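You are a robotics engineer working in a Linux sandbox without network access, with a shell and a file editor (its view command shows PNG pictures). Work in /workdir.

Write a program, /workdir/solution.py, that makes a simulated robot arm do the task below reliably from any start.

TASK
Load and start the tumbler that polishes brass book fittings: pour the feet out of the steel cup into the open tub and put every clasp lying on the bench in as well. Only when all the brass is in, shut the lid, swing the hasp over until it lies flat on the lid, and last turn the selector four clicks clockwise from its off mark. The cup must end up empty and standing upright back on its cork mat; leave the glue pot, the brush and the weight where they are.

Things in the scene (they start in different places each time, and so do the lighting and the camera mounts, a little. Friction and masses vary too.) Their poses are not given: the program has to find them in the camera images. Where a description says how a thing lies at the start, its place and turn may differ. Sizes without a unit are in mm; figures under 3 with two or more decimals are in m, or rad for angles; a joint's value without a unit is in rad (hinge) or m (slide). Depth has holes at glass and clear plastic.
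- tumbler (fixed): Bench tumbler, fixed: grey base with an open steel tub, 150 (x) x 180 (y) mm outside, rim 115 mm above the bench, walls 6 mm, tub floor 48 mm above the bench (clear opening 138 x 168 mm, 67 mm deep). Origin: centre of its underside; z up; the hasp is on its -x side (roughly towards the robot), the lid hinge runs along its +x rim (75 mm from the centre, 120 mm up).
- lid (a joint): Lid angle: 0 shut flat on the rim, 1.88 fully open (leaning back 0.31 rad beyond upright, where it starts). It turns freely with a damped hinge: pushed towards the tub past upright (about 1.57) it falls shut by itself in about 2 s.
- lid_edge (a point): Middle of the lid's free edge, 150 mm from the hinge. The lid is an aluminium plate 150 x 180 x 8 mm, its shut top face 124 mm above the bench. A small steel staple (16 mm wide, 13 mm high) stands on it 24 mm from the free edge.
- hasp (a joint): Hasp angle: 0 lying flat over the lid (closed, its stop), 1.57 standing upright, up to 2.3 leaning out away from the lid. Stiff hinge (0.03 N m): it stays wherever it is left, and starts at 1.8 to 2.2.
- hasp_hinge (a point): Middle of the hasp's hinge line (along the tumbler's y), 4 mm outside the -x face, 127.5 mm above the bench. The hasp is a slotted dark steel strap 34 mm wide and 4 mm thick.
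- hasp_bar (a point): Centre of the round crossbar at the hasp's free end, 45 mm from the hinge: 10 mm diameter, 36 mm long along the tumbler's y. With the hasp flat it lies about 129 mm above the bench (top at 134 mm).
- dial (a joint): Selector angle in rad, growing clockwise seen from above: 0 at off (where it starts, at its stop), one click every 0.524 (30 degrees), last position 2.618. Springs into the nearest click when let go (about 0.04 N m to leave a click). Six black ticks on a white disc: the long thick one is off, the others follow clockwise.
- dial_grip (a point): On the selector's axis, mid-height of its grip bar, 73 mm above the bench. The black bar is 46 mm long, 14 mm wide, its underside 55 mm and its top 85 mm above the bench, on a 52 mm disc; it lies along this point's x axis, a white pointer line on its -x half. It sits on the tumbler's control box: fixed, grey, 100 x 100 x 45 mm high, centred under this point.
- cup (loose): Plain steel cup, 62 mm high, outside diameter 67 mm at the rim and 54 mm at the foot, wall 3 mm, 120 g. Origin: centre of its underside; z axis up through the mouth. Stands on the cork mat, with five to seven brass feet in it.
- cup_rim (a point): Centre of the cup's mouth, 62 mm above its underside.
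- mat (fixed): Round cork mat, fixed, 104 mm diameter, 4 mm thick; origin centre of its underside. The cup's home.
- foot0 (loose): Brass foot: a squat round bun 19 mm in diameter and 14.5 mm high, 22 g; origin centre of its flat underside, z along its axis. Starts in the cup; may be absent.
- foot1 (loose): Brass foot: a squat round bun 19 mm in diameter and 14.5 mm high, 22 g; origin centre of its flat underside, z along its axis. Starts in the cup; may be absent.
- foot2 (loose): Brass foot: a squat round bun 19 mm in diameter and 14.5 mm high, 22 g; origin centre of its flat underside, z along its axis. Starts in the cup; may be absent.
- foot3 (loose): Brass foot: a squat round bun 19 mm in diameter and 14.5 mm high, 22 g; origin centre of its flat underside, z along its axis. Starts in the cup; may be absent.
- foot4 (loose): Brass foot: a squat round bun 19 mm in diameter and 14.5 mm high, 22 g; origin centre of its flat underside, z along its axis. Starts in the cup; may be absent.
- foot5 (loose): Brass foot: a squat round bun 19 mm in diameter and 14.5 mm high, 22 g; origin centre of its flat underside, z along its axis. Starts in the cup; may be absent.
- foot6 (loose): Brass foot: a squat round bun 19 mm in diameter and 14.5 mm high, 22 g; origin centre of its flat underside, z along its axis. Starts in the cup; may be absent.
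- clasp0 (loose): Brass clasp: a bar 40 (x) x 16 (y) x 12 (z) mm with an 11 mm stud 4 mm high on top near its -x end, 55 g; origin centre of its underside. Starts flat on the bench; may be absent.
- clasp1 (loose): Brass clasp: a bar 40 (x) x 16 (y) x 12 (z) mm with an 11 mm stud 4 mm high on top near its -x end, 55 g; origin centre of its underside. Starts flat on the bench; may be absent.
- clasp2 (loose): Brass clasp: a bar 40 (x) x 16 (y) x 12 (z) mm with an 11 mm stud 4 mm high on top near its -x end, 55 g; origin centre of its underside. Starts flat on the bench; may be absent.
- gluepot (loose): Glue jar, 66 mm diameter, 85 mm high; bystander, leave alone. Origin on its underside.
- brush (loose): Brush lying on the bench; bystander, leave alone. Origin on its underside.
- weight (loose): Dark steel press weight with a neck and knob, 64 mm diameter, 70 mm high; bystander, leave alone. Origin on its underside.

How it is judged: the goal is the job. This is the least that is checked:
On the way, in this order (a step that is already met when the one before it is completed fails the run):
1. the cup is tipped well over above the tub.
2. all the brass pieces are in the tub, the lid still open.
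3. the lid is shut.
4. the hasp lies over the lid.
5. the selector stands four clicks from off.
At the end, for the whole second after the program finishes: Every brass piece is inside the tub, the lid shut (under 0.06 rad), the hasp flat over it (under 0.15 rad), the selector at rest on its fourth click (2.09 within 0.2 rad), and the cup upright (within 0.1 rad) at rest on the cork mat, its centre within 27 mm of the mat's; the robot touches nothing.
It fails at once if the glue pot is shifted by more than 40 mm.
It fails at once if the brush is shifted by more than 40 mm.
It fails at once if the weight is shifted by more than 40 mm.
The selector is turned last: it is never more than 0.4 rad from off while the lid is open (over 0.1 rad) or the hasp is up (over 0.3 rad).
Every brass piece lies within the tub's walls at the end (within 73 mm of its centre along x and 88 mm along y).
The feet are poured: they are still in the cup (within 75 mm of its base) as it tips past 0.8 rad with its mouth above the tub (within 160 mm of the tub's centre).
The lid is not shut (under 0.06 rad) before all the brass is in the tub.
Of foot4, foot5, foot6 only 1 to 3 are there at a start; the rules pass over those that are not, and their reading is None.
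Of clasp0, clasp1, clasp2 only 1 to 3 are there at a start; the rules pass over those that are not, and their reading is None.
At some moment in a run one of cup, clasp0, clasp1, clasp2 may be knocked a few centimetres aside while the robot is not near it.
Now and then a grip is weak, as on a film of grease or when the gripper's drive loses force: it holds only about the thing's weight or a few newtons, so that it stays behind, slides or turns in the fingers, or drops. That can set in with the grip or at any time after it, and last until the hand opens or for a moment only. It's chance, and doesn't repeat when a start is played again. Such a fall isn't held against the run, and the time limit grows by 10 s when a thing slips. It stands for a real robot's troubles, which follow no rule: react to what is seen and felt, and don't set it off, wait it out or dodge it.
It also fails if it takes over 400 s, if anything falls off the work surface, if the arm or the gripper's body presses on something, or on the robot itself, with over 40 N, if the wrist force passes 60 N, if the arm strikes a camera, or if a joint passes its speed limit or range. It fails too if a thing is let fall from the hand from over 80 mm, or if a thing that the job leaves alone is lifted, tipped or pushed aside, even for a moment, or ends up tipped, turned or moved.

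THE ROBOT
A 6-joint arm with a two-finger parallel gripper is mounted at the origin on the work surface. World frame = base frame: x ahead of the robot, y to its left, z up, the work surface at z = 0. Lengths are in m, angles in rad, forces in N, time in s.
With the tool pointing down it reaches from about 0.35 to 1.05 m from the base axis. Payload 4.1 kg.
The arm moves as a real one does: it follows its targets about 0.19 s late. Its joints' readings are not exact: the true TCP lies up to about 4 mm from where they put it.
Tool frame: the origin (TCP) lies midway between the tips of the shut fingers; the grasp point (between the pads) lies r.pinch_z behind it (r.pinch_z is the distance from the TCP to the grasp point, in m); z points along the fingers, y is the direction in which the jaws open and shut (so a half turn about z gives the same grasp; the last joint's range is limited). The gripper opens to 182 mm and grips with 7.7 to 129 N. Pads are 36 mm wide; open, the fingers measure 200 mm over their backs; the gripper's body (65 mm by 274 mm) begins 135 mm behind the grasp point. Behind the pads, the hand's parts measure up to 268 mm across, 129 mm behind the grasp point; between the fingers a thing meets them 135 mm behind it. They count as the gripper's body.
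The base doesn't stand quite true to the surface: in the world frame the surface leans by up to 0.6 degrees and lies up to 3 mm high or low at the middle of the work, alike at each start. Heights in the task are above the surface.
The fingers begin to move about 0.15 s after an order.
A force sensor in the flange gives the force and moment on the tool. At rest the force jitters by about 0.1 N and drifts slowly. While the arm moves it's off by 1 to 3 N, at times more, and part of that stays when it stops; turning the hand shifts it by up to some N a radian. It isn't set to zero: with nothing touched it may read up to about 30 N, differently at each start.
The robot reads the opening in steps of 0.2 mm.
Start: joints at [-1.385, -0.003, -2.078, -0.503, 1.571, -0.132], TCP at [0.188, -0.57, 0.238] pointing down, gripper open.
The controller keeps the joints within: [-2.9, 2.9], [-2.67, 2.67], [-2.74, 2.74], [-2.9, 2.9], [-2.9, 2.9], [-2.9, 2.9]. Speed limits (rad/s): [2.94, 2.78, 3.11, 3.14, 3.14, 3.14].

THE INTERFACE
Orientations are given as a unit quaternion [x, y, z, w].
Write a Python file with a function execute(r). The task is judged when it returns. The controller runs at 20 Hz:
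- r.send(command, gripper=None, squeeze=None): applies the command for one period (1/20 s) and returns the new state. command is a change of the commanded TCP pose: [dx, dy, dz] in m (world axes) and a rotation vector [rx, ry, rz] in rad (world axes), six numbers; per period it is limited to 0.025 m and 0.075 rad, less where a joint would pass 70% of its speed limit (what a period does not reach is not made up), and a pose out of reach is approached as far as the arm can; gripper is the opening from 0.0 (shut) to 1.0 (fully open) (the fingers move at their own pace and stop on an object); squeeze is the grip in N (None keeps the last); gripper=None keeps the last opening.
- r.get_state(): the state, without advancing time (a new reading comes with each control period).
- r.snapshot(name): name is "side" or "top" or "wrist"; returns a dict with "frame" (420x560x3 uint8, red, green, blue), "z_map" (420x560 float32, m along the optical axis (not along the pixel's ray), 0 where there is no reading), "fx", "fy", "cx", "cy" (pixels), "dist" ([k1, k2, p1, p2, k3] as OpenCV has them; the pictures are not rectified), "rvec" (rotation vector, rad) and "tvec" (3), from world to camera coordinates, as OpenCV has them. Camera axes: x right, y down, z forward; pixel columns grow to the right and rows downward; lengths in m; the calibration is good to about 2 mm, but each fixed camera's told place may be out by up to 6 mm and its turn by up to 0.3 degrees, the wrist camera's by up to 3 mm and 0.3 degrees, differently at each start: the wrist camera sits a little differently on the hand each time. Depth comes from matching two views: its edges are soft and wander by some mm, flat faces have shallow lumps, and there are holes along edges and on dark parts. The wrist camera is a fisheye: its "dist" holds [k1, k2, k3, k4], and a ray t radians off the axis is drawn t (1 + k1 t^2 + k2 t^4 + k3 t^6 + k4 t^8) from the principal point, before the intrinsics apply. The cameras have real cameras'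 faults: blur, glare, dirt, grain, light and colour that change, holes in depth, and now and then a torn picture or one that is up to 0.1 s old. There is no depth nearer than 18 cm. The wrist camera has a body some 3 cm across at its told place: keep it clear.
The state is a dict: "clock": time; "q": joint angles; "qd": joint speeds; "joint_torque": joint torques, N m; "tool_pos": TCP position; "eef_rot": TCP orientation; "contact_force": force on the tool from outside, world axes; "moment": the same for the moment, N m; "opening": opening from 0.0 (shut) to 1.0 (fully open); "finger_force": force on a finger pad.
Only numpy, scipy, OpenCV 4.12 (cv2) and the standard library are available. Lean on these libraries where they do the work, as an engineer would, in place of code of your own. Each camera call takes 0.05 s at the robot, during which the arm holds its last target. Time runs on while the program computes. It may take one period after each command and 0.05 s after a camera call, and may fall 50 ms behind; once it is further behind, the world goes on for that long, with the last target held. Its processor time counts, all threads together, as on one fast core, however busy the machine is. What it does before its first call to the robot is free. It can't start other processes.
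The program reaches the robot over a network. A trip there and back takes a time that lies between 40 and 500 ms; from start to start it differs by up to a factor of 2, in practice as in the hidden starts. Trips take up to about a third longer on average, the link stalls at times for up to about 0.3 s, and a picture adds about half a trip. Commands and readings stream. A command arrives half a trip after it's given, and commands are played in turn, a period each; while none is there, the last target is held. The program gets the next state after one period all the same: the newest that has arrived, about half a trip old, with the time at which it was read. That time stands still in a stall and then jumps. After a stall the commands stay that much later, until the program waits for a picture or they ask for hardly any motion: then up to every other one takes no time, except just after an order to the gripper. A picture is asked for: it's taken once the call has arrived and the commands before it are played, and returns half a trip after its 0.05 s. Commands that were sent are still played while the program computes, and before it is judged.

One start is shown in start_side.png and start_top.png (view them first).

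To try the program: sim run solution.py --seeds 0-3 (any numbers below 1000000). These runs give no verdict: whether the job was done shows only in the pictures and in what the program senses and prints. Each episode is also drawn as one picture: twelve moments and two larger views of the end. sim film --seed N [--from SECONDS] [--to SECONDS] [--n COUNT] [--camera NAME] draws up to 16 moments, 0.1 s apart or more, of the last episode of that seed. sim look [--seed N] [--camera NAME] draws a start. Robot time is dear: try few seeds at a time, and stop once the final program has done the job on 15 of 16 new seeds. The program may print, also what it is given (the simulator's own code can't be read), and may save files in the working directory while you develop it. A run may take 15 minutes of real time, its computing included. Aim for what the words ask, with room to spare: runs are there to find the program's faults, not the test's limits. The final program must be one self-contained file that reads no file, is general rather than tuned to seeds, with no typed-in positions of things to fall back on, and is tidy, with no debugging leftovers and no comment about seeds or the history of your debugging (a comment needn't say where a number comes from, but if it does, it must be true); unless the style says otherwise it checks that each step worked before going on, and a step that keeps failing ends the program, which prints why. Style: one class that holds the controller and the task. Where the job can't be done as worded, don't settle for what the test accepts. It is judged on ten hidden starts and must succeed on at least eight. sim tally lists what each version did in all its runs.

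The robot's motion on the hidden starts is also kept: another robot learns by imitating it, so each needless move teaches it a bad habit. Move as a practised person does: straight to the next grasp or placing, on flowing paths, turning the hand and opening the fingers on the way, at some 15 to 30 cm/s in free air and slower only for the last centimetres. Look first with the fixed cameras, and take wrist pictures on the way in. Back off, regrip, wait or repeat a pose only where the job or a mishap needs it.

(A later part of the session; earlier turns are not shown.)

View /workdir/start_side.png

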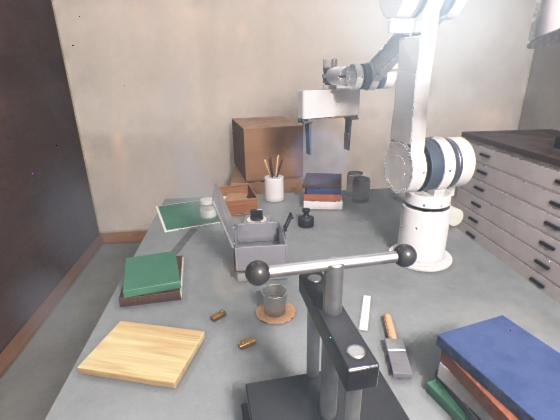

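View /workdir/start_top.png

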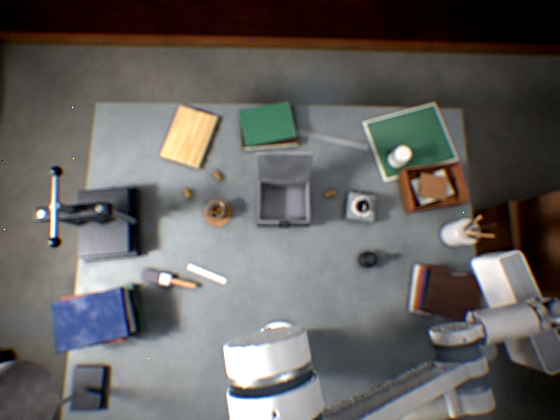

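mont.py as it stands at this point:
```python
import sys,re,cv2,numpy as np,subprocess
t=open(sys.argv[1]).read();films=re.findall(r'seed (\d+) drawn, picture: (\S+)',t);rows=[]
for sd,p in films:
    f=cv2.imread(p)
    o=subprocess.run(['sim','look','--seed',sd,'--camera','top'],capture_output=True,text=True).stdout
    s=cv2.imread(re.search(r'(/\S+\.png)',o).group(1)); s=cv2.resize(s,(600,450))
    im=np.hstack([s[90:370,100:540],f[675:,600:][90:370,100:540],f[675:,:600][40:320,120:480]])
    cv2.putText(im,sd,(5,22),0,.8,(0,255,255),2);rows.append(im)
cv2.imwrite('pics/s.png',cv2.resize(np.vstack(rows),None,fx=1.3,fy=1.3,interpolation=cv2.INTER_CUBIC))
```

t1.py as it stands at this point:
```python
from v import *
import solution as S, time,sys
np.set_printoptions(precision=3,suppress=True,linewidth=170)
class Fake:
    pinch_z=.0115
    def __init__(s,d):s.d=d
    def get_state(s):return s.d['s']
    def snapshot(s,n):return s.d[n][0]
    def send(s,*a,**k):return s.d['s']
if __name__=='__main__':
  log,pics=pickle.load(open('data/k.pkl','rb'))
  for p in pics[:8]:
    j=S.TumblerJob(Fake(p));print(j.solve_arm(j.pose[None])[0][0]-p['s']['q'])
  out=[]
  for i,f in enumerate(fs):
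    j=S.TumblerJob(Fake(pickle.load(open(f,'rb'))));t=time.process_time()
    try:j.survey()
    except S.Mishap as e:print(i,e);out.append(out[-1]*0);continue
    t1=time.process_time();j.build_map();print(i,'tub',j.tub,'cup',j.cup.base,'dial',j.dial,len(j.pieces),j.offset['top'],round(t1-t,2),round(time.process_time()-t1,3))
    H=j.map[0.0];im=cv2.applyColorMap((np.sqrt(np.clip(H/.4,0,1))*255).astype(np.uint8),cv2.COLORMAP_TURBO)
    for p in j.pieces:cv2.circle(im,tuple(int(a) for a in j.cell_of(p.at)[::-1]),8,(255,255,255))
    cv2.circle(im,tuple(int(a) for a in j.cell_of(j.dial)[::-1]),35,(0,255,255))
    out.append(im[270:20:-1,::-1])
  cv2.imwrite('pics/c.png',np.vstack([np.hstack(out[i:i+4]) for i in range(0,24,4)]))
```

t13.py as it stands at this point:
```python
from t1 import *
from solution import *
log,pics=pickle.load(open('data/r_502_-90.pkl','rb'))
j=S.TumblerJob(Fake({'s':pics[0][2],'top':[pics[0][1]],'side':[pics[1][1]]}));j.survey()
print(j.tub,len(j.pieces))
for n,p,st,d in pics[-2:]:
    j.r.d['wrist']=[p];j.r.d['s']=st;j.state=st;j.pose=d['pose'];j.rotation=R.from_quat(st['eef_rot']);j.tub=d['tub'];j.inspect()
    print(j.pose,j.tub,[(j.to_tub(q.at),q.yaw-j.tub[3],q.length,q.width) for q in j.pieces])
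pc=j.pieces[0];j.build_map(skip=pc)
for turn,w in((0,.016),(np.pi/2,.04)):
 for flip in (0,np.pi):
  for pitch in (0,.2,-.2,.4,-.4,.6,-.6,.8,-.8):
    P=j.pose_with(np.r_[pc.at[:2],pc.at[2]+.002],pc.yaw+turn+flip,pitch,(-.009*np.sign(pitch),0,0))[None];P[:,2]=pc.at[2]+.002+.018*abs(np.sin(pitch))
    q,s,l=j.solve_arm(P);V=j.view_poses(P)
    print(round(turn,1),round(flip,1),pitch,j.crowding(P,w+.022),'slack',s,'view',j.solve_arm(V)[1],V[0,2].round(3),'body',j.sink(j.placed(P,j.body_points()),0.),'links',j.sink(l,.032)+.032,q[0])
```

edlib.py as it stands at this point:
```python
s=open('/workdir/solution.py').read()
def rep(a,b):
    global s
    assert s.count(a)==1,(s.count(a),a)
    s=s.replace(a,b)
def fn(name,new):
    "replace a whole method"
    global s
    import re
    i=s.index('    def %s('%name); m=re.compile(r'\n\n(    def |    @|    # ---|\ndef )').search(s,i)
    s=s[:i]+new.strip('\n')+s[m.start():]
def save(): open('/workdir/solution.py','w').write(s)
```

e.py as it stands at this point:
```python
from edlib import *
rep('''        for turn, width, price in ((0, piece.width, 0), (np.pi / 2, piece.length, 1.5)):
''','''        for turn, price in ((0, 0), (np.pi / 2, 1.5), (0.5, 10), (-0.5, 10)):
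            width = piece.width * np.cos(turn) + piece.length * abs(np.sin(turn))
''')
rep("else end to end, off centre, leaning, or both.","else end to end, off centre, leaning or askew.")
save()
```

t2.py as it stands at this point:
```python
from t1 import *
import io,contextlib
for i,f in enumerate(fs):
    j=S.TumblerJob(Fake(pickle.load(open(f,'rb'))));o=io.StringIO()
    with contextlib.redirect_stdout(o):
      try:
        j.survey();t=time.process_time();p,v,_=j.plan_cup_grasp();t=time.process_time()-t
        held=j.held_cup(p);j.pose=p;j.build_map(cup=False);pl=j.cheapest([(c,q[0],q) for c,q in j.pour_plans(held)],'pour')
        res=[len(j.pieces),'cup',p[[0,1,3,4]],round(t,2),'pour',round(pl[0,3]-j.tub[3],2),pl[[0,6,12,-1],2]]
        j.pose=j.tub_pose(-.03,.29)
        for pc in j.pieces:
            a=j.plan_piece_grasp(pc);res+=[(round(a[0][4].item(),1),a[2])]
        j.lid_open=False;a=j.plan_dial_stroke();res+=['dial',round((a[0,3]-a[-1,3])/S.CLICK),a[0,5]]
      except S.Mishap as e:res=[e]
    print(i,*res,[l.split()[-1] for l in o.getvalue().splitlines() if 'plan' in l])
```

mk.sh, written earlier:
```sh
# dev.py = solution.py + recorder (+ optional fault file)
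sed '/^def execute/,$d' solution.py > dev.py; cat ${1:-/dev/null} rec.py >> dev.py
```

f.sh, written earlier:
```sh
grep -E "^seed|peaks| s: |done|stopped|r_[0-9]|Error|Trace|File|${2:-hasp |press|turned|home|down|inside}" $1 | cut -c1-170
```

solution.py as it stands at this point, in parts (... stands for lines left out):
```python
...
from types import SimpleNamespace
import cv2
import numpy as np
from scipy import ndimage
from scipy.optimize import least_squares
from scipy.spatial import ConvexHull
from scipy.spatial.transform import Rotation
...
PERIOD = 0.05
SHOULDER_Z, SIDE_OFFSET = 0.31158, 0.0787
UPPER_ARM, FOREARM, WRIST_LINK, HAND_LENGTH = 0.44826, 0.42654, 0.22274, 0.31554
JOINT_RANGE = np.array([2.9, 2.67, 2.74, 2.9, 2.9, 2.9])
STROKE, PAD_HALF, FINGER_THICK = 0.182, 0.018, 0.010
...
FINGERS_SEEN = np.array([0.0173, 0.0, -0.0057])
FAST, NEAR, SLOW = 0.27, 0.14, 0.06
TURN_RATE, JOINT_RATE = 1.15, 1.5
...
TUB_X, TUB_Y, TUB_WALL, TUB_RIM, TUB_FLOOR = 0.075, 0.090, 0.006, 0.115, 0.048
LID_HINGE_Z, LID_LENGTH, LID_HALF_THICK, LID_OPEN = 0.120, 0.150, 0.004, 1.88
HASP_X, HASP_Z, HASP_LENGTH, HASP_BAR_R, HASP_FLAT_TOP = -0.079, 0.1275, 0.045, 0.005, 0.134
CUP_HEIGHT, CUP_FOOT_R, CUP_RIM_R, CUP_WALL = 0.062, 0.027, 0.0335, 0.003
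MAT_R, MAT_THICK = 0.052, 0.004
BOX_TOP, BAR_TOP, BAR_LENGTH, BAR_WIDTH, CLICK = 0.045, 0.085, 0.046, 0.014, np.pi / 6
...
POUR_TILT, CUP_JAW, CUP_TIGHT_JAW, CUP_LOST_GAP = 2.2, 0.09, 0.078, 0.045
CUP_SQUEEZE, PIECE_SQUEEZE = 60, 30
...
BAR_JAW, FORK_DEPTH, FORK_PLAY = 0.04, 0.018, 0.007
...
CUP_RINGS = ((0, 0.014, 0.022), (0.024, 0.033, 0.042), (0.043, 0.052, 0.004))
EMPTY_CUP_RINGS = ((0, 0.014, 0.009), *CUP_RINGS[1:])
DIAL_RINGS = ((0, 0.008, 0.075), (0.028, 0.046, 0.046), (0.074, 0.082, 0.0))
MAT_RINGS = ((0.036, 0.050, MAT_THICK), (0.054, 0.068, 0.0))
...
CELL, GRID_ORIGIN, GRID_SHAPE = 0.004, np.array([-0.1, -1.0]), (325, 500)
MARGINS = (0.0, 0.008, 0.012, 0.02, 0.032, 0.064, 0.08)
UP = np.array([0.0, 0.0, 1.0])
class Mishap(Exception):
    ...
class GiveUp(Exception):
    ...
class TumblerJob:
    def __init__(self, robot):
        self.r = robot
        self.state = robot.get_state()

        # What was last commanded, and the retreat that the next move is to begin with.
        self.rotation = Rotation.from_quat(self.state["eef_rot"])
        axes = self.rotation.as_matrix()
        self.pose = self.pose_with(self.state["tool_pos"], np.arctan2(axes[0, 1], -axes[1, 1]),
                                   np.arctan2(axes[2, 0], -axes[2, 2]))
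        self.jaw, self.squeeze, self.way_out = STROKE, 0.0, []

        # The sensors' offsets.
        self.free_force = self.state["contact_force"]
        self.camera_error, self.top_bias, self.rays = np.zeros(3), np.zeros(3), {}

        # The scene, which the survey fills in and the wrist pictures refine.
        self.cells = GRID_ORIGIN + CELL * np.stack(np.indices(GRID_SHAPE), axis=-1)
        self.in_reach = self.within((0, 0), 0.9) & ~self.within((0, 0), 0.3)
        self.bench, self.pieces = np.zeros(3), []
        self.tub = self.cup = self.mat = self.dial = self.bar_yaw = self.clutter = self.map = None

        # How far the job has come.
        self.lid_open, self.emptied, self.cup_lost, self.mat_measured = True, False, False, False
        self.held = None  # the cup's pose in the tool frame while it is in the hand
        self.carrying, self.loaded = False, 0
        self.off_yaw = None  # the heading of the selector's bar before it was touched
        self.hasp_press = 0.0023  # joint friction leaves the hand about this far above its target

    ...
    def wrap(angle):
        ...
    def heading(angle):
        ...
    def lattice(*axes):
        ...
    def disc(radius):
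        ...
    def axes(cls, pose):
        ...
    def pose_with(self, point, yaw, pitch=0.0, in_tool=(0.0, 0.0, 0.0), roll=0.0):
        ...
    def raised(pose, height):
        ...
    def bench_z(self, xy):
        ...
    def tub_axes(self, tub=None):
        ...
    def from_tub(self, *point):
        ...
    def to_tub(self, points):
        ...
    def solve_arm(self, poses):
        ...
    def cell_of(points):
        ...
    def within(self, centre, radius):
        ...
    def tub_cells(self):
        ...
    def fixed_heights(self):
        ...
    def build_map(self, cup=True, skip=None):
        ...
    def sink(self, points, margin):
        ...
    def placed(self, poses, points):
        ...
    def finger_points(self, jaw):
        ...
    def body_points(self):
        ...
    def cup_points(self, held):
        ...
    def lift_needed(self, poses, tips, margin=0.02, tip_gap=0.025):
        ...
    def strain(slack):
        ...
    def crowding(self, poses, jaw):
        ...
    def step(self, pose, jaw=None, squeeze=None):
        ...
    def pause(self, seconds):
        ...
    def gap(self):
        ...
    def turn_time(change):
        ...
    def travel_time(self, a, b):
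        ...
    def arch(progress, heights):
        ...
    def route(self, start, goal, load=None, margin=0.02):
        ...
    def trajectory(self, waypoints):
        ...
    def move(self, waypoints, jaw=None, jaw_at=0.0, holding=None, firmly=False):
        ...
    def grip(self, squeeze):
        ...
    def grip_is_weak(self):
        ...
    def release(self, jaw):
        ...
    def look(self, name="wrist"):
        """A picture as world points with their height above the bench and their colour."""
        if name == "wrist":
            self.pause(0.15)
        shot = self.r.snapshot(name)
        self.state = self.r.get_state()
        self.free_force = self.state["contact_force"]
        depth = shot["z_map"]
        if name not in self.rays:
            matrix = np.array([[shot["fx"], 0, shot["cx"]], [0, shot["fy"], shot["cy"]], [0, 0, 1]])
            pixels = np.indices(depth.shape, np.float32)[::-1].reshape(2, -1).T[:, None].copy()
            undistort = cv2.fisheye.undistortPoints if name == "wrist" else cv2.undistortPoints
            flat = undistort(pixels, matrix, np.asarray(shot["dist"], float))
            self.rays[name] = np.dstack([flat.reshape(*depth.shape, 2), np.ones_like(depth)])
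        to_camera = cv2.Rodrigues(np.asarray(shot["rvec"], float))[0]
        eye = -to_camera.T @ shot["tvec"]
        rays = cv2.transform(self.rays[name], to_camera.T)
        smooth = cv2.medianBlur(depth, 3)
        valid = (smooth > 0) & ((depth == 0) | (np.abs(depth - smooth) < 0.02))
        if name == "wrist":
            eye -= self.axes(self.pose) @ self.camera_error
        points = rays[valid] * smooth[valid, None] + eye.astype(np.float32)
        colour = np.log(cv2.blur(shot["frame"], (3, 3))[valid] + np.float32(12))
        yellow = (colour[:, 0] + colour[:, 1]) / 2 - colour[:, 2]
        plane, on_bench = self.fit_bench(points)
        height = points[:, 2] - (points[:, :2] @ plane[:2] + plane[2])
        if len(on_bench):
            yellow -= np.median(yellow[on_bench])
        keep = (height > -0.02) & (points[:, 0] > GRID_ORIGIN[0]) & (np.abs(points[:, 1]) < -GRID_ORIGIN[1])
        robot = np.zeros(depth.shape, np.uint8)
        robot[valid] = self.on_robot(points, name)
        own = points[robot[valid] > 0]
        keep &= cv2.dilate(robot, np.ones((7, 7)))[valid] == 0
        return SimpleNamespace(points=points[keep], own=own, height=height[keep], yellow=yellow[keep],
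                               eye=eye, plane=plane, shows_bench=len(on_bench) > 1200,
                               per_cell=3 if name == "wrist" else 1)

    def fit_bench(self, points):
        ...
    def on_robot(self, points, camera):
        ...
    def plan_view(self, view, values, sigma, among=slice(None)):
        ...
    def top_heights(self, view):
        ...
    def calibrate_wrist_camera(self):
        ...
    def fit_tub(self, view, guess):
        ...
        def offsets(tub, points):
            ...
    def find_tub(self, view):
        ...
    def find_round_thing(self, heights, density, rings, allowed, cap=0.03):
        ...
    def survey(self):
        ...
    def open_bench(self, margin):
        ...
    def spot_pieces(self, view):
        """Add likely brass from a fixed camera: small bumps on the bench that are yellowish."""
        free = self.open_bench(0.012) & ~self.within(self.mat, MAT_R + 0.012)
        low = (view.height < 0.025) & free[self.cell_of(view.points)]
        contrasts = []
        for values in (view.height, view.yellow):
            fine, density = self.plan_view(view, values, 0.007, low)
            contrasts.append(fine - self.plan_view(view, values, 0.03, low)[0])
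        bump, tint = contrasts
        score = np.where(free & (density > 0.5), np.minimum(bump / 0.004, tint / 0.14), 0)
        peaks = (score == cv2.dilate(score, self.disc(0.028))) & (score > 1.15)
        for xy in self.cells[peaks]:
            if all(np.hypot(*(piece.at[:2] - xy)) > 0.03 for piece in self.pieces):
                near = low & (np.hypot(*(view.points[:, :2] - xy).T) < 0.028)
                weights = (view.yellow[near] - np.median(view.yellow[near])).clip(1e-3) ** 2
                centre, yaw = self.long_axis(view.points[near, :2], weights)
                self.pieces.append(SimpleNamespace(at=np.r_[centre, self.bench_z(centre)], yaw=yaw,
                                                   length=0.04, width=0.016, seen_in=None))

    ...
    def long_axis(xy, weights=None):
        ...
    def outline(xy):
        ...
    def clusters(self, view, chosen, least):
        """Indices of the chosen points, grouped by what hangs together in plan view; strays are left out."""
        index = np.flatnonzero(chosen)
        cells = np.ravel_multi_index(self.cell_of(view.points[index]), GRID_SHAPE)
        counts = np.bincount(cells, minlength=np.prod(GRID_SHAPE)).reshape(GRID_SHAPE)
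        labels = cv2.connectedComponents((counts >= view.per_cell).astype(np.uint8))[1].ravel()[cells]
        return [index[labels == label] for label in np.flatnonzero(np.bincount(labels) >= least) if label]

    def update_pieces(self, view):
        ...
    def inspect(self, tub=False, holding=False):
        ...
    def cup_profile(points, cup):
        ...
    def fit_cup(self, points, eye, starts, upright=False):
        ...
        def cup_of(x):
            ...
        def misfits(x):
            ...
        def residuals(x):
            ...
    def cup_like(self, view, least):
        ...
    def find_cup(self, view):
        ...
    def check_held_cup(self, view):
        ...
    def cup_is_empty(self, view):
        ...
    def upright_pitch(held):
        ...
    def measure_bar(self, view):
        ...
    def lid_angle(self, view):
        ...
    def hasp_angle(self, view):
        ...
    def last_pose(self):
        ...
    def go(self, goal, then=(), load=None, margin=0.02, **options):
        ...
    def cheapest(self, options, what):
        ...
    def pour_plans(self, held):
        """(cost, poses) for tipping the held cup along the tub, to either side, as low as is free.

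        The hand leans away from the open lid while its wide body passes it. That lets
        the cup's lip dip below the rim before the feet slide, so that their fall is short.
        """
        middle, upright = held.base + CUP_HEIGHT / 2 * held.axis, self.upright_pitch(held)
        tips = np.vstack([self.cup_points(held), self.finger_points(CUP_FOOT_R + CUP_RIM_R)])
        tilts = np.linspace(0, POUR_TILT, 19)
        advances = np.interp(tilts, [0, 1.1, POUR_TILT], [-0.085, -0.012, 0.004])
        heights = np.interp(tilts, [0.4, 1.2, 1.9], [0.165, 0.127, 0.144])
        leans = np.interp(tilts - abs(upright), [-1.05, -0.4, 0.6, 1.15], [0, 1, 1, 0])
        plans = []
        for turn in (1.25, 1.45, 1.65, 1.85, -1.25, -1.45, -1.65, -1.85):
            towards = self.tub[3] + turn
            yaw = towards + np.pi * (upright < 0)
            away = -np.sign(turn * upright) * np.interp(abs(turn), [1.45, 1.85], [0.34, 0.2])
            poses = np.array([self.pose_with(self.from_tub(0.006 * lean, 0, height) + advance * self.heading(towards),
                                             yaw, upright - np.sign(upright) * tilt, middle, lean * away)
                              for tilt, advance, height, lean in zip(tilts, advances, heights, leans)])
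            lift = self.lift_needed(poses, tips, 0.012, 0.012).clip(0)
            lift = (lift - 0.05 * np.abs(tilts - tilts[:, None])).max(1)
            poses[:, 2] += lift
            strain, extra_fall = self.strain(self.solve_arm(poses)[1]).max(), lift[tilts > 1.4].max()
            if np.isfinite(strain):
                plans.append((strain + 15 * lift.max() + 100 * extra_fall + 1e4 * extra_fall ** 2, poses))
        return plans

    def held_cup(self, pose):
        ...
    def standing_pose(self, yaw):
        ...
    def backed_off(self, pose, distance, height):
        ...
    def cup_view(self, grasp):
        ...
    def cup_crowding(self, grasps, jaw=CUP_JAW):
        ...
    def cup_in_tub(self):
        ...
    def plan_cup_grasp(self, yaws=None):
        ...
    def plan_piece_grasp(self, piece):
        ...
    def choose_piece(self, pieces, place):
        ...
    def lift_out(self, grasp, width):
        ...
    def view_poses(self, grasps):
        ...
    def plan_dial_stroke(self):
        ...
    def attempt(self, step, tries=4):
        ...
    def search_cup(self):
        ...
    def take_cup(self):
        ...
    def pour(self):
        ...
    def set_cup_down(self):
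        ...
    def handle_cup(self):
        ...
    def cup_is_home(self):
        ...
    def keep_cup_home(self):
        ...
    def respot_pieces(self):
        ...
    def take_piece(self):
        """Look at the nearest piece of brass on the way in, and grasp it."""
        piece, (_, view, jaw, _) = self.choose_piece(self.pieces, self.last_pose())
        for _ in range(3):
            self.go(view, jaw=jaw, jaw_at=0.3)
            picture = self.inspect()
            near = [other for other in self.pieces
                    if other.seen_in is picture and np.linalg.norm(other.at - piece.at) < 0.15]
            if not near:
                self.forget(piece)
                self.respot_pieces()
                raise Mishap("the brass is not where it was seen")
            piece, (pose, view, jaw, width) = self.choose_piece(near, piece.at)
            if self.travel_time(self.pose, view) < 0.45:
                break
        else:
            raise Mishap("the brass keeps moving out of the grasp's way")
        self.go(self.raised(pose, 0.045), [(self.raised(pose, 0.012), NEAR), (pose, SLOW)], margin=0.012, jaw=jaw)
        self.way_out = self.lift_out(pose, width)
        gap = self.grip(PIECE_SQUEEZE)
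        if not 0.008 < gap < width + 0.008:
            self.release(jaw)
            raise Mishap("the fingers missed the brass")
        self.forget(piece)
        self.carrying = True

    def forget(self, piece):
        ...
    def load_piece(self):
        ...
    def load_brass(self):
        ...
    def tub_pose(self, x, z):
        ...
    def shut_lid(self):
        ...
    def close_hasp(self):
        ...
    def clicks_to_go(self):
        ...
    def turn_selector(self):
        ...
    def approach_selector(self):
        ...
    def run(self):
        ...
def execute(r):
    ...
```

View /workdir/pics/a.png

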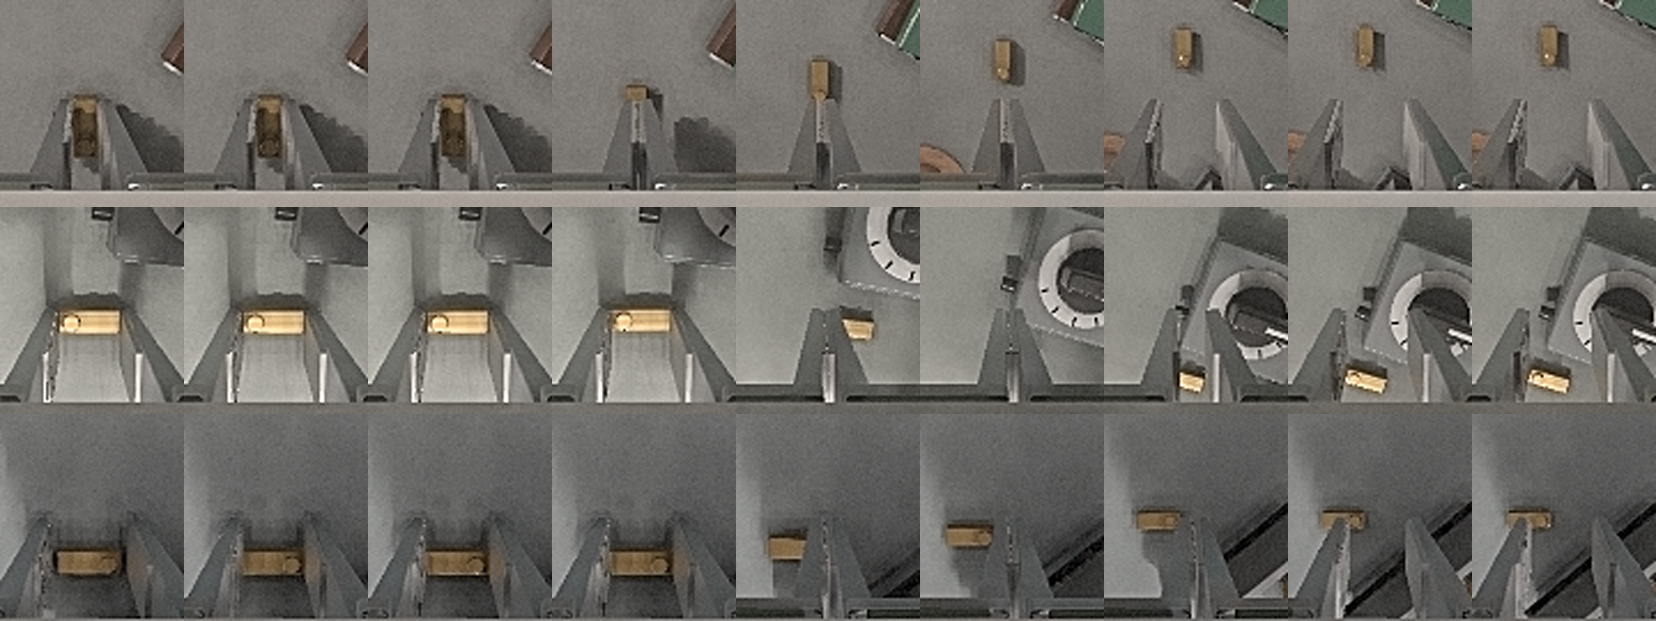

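```bash
cd /workdir && sim run solution.py --seeds 308-311 > o3.txt 2>&1; grep -v "drawn\|printed:" o3.txt | cut -c1-200; sim tally | tail -1; python3 mont.py o3.txt
```

View /workdir/pics/s.png

```text
seed 308: ran (51.78 s, 1.44 s of it while the program computed)
  peaks (forces smoothed over 0.04 s; joint_speed as a share of its limit): {'wrist_N': 7.57, 'joint_speed': 0.47}
    done at 50.4 s: cup emptied, 2 piece(s) loaded from the bench
seed 309: ran (32.8 s, 1.23 s of it while the program computed)
  peaks (forces smoothed over 0.04 s; joint_speed as a share of its limit): {'wrist_N': 7.35, 'joint_speed': 0.48}
    31.3 s: load_piece: there is no free way to any of the brass
    31.3 s: load_piece: there is no free way to any of the brass
    31.3 s: load_piece: there is no free way to any of the brass
    31.3 s: load_piece: there is no free way to any of the brass
    31.3 s: load_piece: there is no free way to any of the brass
    stopped: load_piece failed 5 times, last because there is no free way to any of the brass
seed 310: ran (59.5 s, 1.48 s of it while the program computed)
  peaks (forces smoothed over 0.04 s; joint_speed as a share of its limit): {'wrist_N': 10.26, 'joint_speed': 0.47}
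    done at 58.0 s: cup emptied, 3 piece(s) loaded from the bench
seed 311: ran (64.86 s, 1.49 s of it while the program computed)
  peaks (forces smoothed over 0.04 s; joint_speed as a share of its limit): {'wrist_N': 7.62, 'joint_speed': 0.48}
    44.5 s: the cup is not seen on the middle of its mat
    done at 63.4 s: cup emptied, 1 piece(s) loaded from the bench
4 run
version 31, solution.py as it stands: 12 runs, on seeds 300-311; peak wrist force 12 N, highest fall 58 mm, largest shift of a thing to be left alone 0 mm
```

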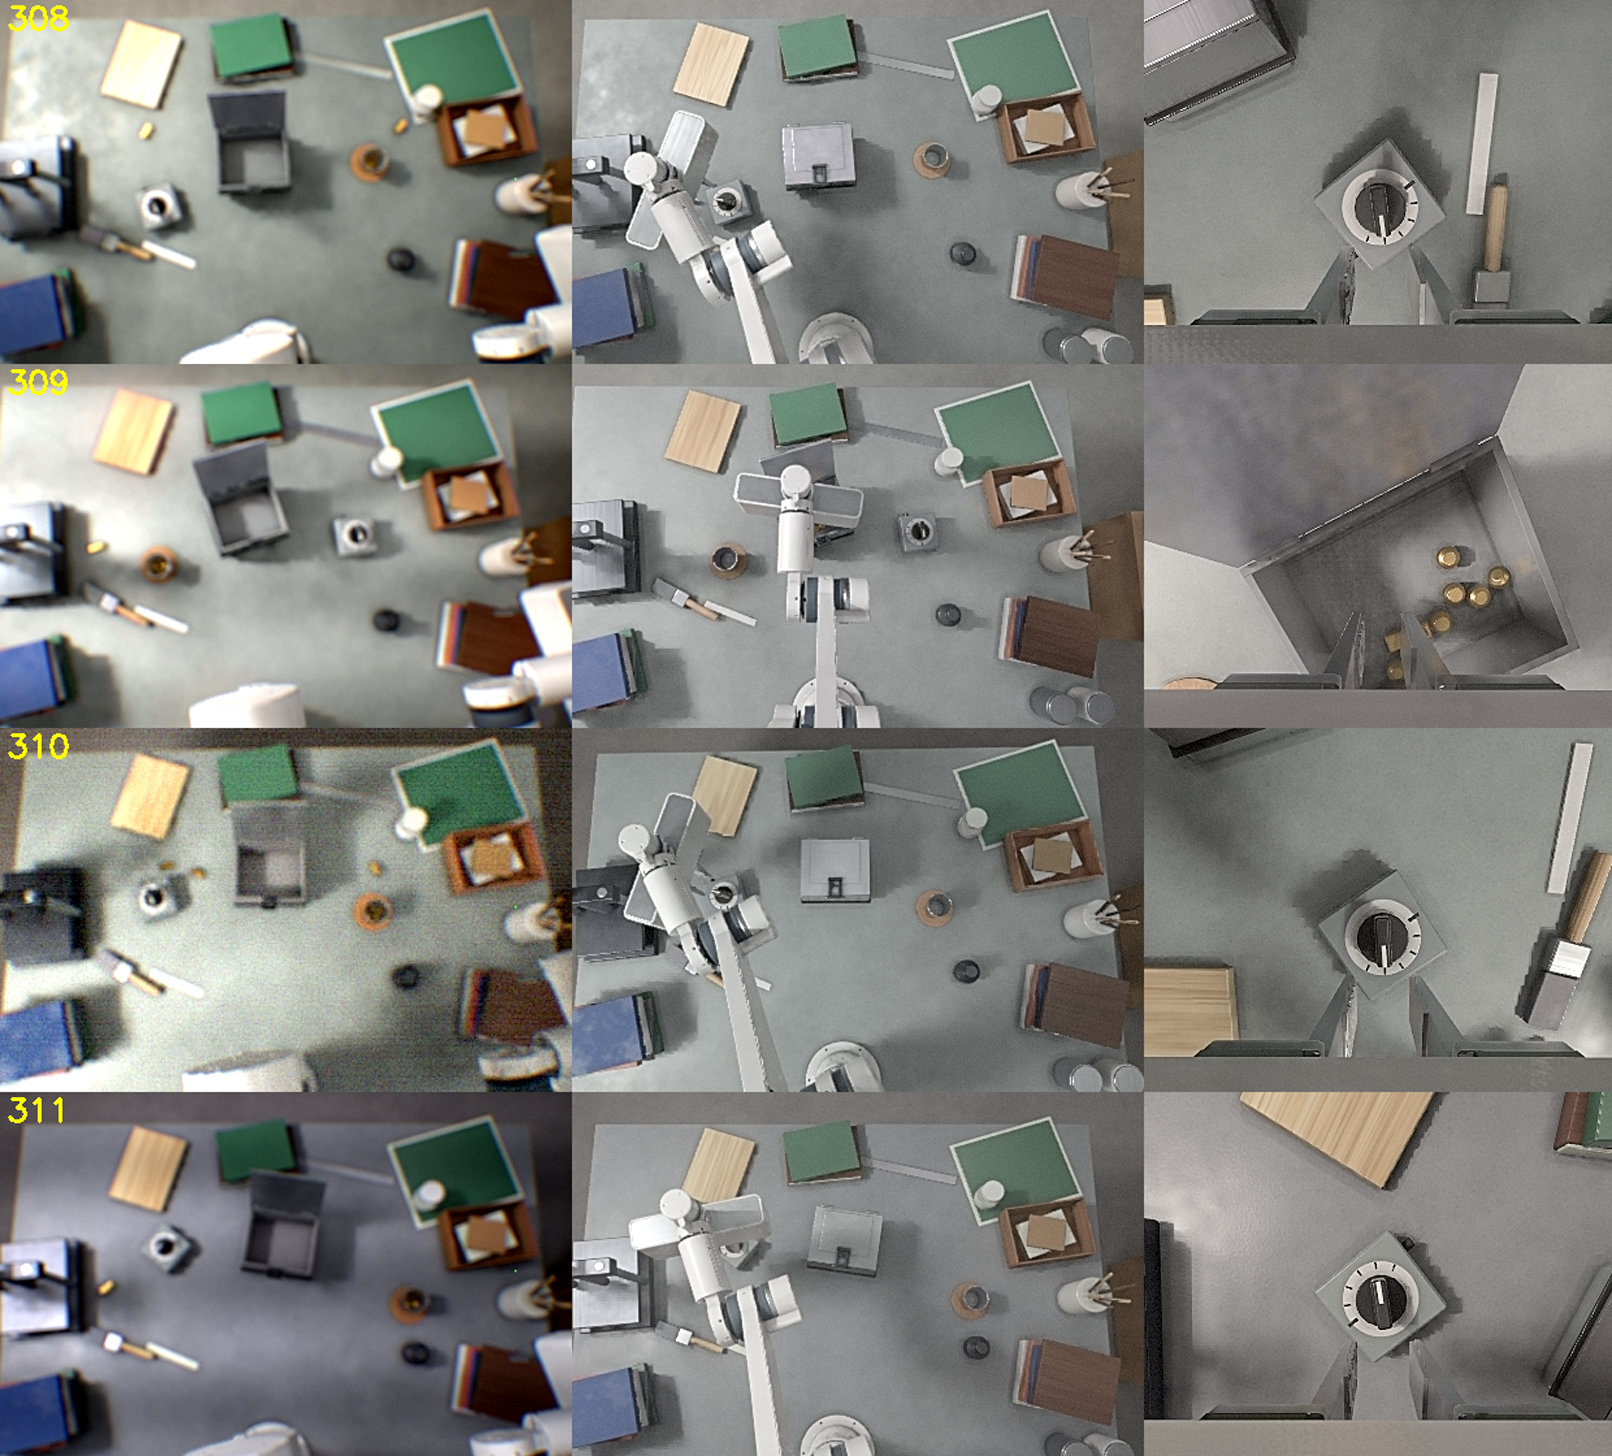

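```bash
cd /workdir && sh mk.sh && sim run dev.py --seeds 309 > o.txt 2>&1; sh f.sh o.txt; cat > t13.py <<'EOF'
from t1 import *
from solution import *
import re
nm=sys.argv[1]
log,pics=pickle.load(open('data/%s.pkl'%nm,'rb'))
j=S.TumblerJob(Fake({'s':pics[0][2],'top':[pics[0][1]],'side':[pics[1][1]]}));j.survey()
show=lambda:[(q.at[:2],j.to_tub(q.at)[:2],round(q.yaw-j.tub[3],2),q.seen_in is not None) for q in j.pieces]
print(j.tub,show())
EOF
OMP_NUM_THREADS=1 python3 t13.py $(grep -o 'r_[0-9]*_-*[0-9]*' o.txt); sim look --seed 309 --camera side
```

```text
seed 309: ran (31.95 s, 1.14 s of it while the program computed)
  peaks (forces smoothed over 0.04 s; joint_speed as a share of its limit): {'wrist_N': 7.42, 'joint_speed': 0.48}
    30.4 s: load_piece: there is no free way to any of the brass
    30.4 s: load_piece: there is no free way to any of the brass
    30.4 s: load_piece: there is no free way to any of the brass
    30.4 s: load_piece: there is no free way to any of the brass
    30.4 s: load_piece: there is no free way to any of the brass
    stopped: load_piece failed 5 times, last because there is no free way to any of the brass
    r_537_42
seed 309 drawn, picture: /workdir/pics/film_107_309.png
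[0.542 0.041 0.003 0.312] [(array([0.469, 0.454]), array([0.057, 0.415]), np.float64(1.38), False), (array([0.71 , 0.328]), array([0.247, 0.222]), np.float64(-3.07), False)]
picture: /workdir/pics/look_37.png
```

```bash
cd /workdir && cat > t15.py <<'EOF'
from t1 import *
from solution import *
import glob
def score(j,view):
    free = j.open_bench(0.012) & ~j.within(j.mat, MAT_R + 0.012)
    low = (view.height < 0.025) & free[j.cell_of(view.points)];c=[]
    for values in (view.height, view.yellow):
        fine, density = j.plan_view(view, values, 0.007, low);c.append(fine - j.plan_view(view, values, 0.03, low)[0])
    return np.where(free & (density > 0.5), np.minimum(c[0] / 0.004, c[1] / 0.14), 0),density
for f in fs+sorted(glob.glob('data/r_*.pkl')):
    d=pickle.load(open(f,'rb'))
    if isinstance(d,tuple):
        pics=d[1];d={'s':pics[0][2],'top':[pics[0][1]],'side':[pics[1][1]]}
    j=S.TumblerJob(Fake(d));j.survey();(T,dT),(Sd,dS)=score(j,j.look('top')),score(j,j.look('side'))
    dist=cv2.distanceTransform((j.clutter==0).astype(np.uint8),cv2.DIST_L2,5)*4
    for p in j.pieces:
        m=j.within(p.at,.02);t,s=T[m].max(),Sd[m].max()
        if t<1.6 or dist[j.cell_of(p.at)]<35:print(f,p.at[:2],'top %.2f (%.1f) side %.2f clutter %.0f'%(t,dT[j.cell_of(p.at)],s,dist[j.cell_of(p.at)]))
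EOF
OMP_NUM_THREADS=1 python3 t15.py
```

```text
data/p2_864.pkl [ 0.562 -0.32 ] top 1.45 (1.2) side 0.00 clutter 97
data/p2_864.pkl [0.55  0.274] top 1.13 (1.0) side 2.07 clutter 137
data/p3_859.pkl [0.528 0.334] top 1.43 (1.3) side 1.74 clutter 152
data/p4_2869.pkl [0.56  0.372] top 0.68 (1.1) side 2.02 clutter 82
data/p6_2922.pkl [ 0.534 -0.24 ] top 1.39 (1.2) side 0.00 clutter 150
data/p7_3409.pkl [0.631 0.181] top 1.50 (1.0) side 1.53 clutter 115
data/pp_10035.pkl [ 0.517 -0.292] top 1.33 (1.0) side 0.00 clutter 141
data/pp_7379.pkl [0.599 0.265] top 1.42 (1.1) side 2.18 clutter 94
data/pp_7380.pkl [ 0.659 -0.198] top 1.42 (1.1) side 1.21 clutter 162
data/pp_7382.pkl [0.524 0.334] top 1.41 (1.1) side 2.08 clutter 70
data/pp_7382.pkl [0.667 0.232] top 0.00 (0.0) side 1.77 clutter 79
data/pp_7387.pkl [ 0.515 -0.256] top 1.30 (1.1) side 0.00 clutter 84
data/pp_7387.pkl [0.458 0.356] top 0.52 (1.0) side 2.08 clutter 149
data/pp_7387.pkl [0.591 0.18 ] top 1.21 (1.0) side 1.80 clutter 123
data/pp_8273.pkl [0.492 0.374] top 1.40 (1.1) side 1.60 clutter 139
data/pp_8273.pkl [0.573 0.35 ] top 1.50 (1.2) side 1.83 clutter 106
data/pp_8975.pkl [0.519 0.382] top 1.52 (1.1) side 1.96 clutter 124
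data/pp_8975.pkl [0.612 0.228] top 1.21 (1.2) side 1.93 clutter 35
data/pp_9097.pkl [0.494 0.344] top 1.34 (1.1) side 1.80 clutter 100
data/pp_9125.pkl [0.678 0.191] top 1.12 (1.0) side 1.64 clutter 83
data/pp_9743.pkl [0.542 0.306] top 1.39 (0.9) side 1.75 clutter 130
data/r_502_-90.pkl [ 0.666 -0.181] top 0.00 (0.0) side 1.35 clutter 154
data/r_505_-89.pkl [ 0.666 -0.18 ] top 0.00 (0.0) side 1.56 clutter 157
data/r_510_69.pkl [0.599 0.265] top 1.42 (1.1) side 1.98 clutter 94
data/r_511_68.pkl [0.599 0.265] top 1.42 (1.1) side 2.19 clutter 94
data/r_511_69.pkl [0.599 0.265] top 1.42 (1.1) side 2.16 clutter 94
data/r_522_-102.pkl [0.227 0.281] top 0.31 (0.9) side 1.22 clutter 21
data/r_524_-91.pkl [ 0.562 -0.32 ] top 1.45 (1.2) side 0.00 clutter 97
data/r_524_-91.pkl [0.55  0.274] top 1.13 (1.0) side 2.15 clutter 137
data/r_526_113.pkl [ 0.659 -0.198] top 1.42 (1.1) side 1.21 clutter 162
data/r_537_42.pkl [0.469 0.454] top 1.54 (1.1) side 1.74 clutter 54
data/r_537_42.pkl [0.71  0.328] top 0.00 (0.0) side 1.76 clutter 17
data/r_544_3.pkl [0.631 0.181] top 1.50 (1.0) side 1.74 clutter 115
data/r_544_5.pkl [0.631 0.181] top 1.50 (1.0) side 1.74 clutter 115
data/r_546_137.pkl [0.56  0.372] top 0.68 (1.1) side 1.85 clutter 82
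data/r_549_75.pkl [0.524 0.334] top 1.41 (1.1) side 2.04 clutter 70
data/r_549_75.pkl [0.667 0.232] top 0.00 (0.0) side 1.91 clutter 79
data/r_551_-73.pkl [0.494 0.344] top 1.34 (1.1) side 1.90 clutter 100
data/r_552_74.pkl [0.5   0.359] top 1.35 (1.0) side 1.59 clutter 153
data/r_552_75.pkl [0.5   0.359] top 1.35 (1.0) side 1.59 clutter 153
data/r_557_-77.pkl [0.494 0.344] top 1.34 (1.1) side 1.94 clutter 100
data/r_559_-71.pkl [0.519 0.382] top 1.52 (1.1) side 1.85 clutter 124
data/r_559_-71.pkl [0.612 0.228] top 1.21 (1.2) side 1.83 clutter 35
data/r_563_3.pkl [ 0.515 -0.256] top 1.30 (1.1) side 0.00 clutter 84
data/r_563_3.pkl [0.457 0.354] top 0.52 (1.0) side 1.96 clutter 148
data/r_563_3.pkl [0.591 0.177] top 1.21 (1.0) side 1.68 clutter 120
data/r_570_67.pkl [ 0.534 -0.24 ] top 1.39 (1.3) side 0.00 clutter 154
data/r_599_-49.pkl [0.531 0.335] top 1.43 (1.2) side 1.78 clutter 149
data/r_599_46.pkl [0.492 0.375] top 1.40 (1.1) side 1.67 clutter 139
data/r_599_46.pkl [0.573 0.35 ] top 1.50 (1.2) side 2.05 clutter 106
data/r_600_-47.pkl [0.529 0.334] top 1.43 (1.3) side 1.63 clutter 152
```

```bash
cd /workdir && cat > e.py <<'EOF'
from edlib import *
rep('''        self.bench, self.pieces = np.zeros(3), []
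''','''        self.bench, self.pieces, self.false_sightings = np.zeros(3), [], []
''')
rep('''eye=eye, plane=plane, shows_bench=len(on_bench) > 1200,
                               per_cell=3 if name == "wrist" else 1)''','''eye=eye, plane=plane, shows_bench=len(on_bench) > 1200, camera=name)''')
rep('''        labels = cv2.connectedComponents((counts >= view.per_cell).astype(np.uint8))[1].ravel()[cells]
''','''        dense = counts >= (3 if view.camera == "wrist" else 1)
        labels = cv2.connectedComponents(dense.astype(np.uint8))[1].ravel()[cells]
''')
rep('''        for xy in self.cells[peaks]:
            if all(np.hypot(*(piece.at[:2] - xy)) > 0.03 for piece in self.pieces):
''','''        if view.camera == "side":  # seen at a slant, the foot of a wooden thing passes for brass
            peaks &= cv2.dilate(self.clutter, self.disc(0.024)) == 0
        for xy in self.cells[peaks]:
            if all(np.hypot(*(piece.at[:2] - xy)) > 0.03 for piece in self.pieces + self.false_sightings):
''')
rep('''        piece, (_, view, jaw, _) = self.choose_piece(self.pieces, self.last_pose())
        for _ in range(3):''','''        try:
            piece, (_, view, jaw, _) = self.choose_piece(self.pieces, self.last_pose())
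        except Mishap:  # the sighting may be false or a little off, so look at it from above
            piece, jaw = self.pieces[0], 0.04
            view = self.view_poses(self.pose_with(piece.at, self.tub[3])[None])[0]
        for _ in range(3):''')
rep('''                self.forget(piece)
                self.respot_pieces()
''','''                self.forget(piece)
                if piece.seen_in is None:
                    self.false_sightings.append(piece)
                self.respot_pieces()
''')
rep('''            lift = (lift - 0.05 * np.abs(tilts - tilts[:, None])).max(1)
''','''            lift = (lift - 0.05 * np.abs(tilts - tilts[:, None])).max(1)  # gentle ramps up and down
''')
save()
EOF
python3 e.py; awk 'length>120' solution.py; OMP_NUM_THREADS=1 python3 t15.py | awk '$NF<40'; OMP_NUM_THREADS=1 python3 t2.py | cut -d' ' -f1,2 | tr '\n' ';'
# exercise the look-from-above fallback by switching the side filter off in the dev copy only
sh mk.sh; sed -i 's/if view.camera == "side":/if False:/' dev.py; sim run dev.py --seeds 309 > o.txt 2>&1; sh f.sh o.txt
```

```text
data/pp_8975.pkl [0.612 0.228] top 1.21 (1.2) side 1.93 clutter 35
data/r_559_-71.pkl [0.612 0.228] top 1.21 (1.2) side 1.83 clutter 35
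0 1;1 1;2 3;3 3;4 1;5 1;6 2;7 2;8 3;9 2;10 1;11 3;12 3;13 3;14 2;15 3;16 1;17 2;18 2;19 3;20 2;21 3;22 3;23 3;seed 309: ran (77.26 s, 2.06 s of it while the program computed)
  peaks (forces smoothed over 0.04 s; joint_speed as a share of its limit): {'wrist_N': 7.38, 'joint_speed': 0.48}
    34.4 s: load_piece: the brass is not where it was seen
    41.9 s: handle_cup: the cup is not to be seen
    53.4 s: handle_cup: the cup is not to be seen
    64.6 s: handle_cup: the cup is not to be seen
    75.8 s: handle_cup: the cup is not to be seen
    stopped: handle_cup failed 4 times, last because the cup is not to be seen
    r_537_42
seed 309 drawn, picture: /workdir/pics/film_108_309.png
```

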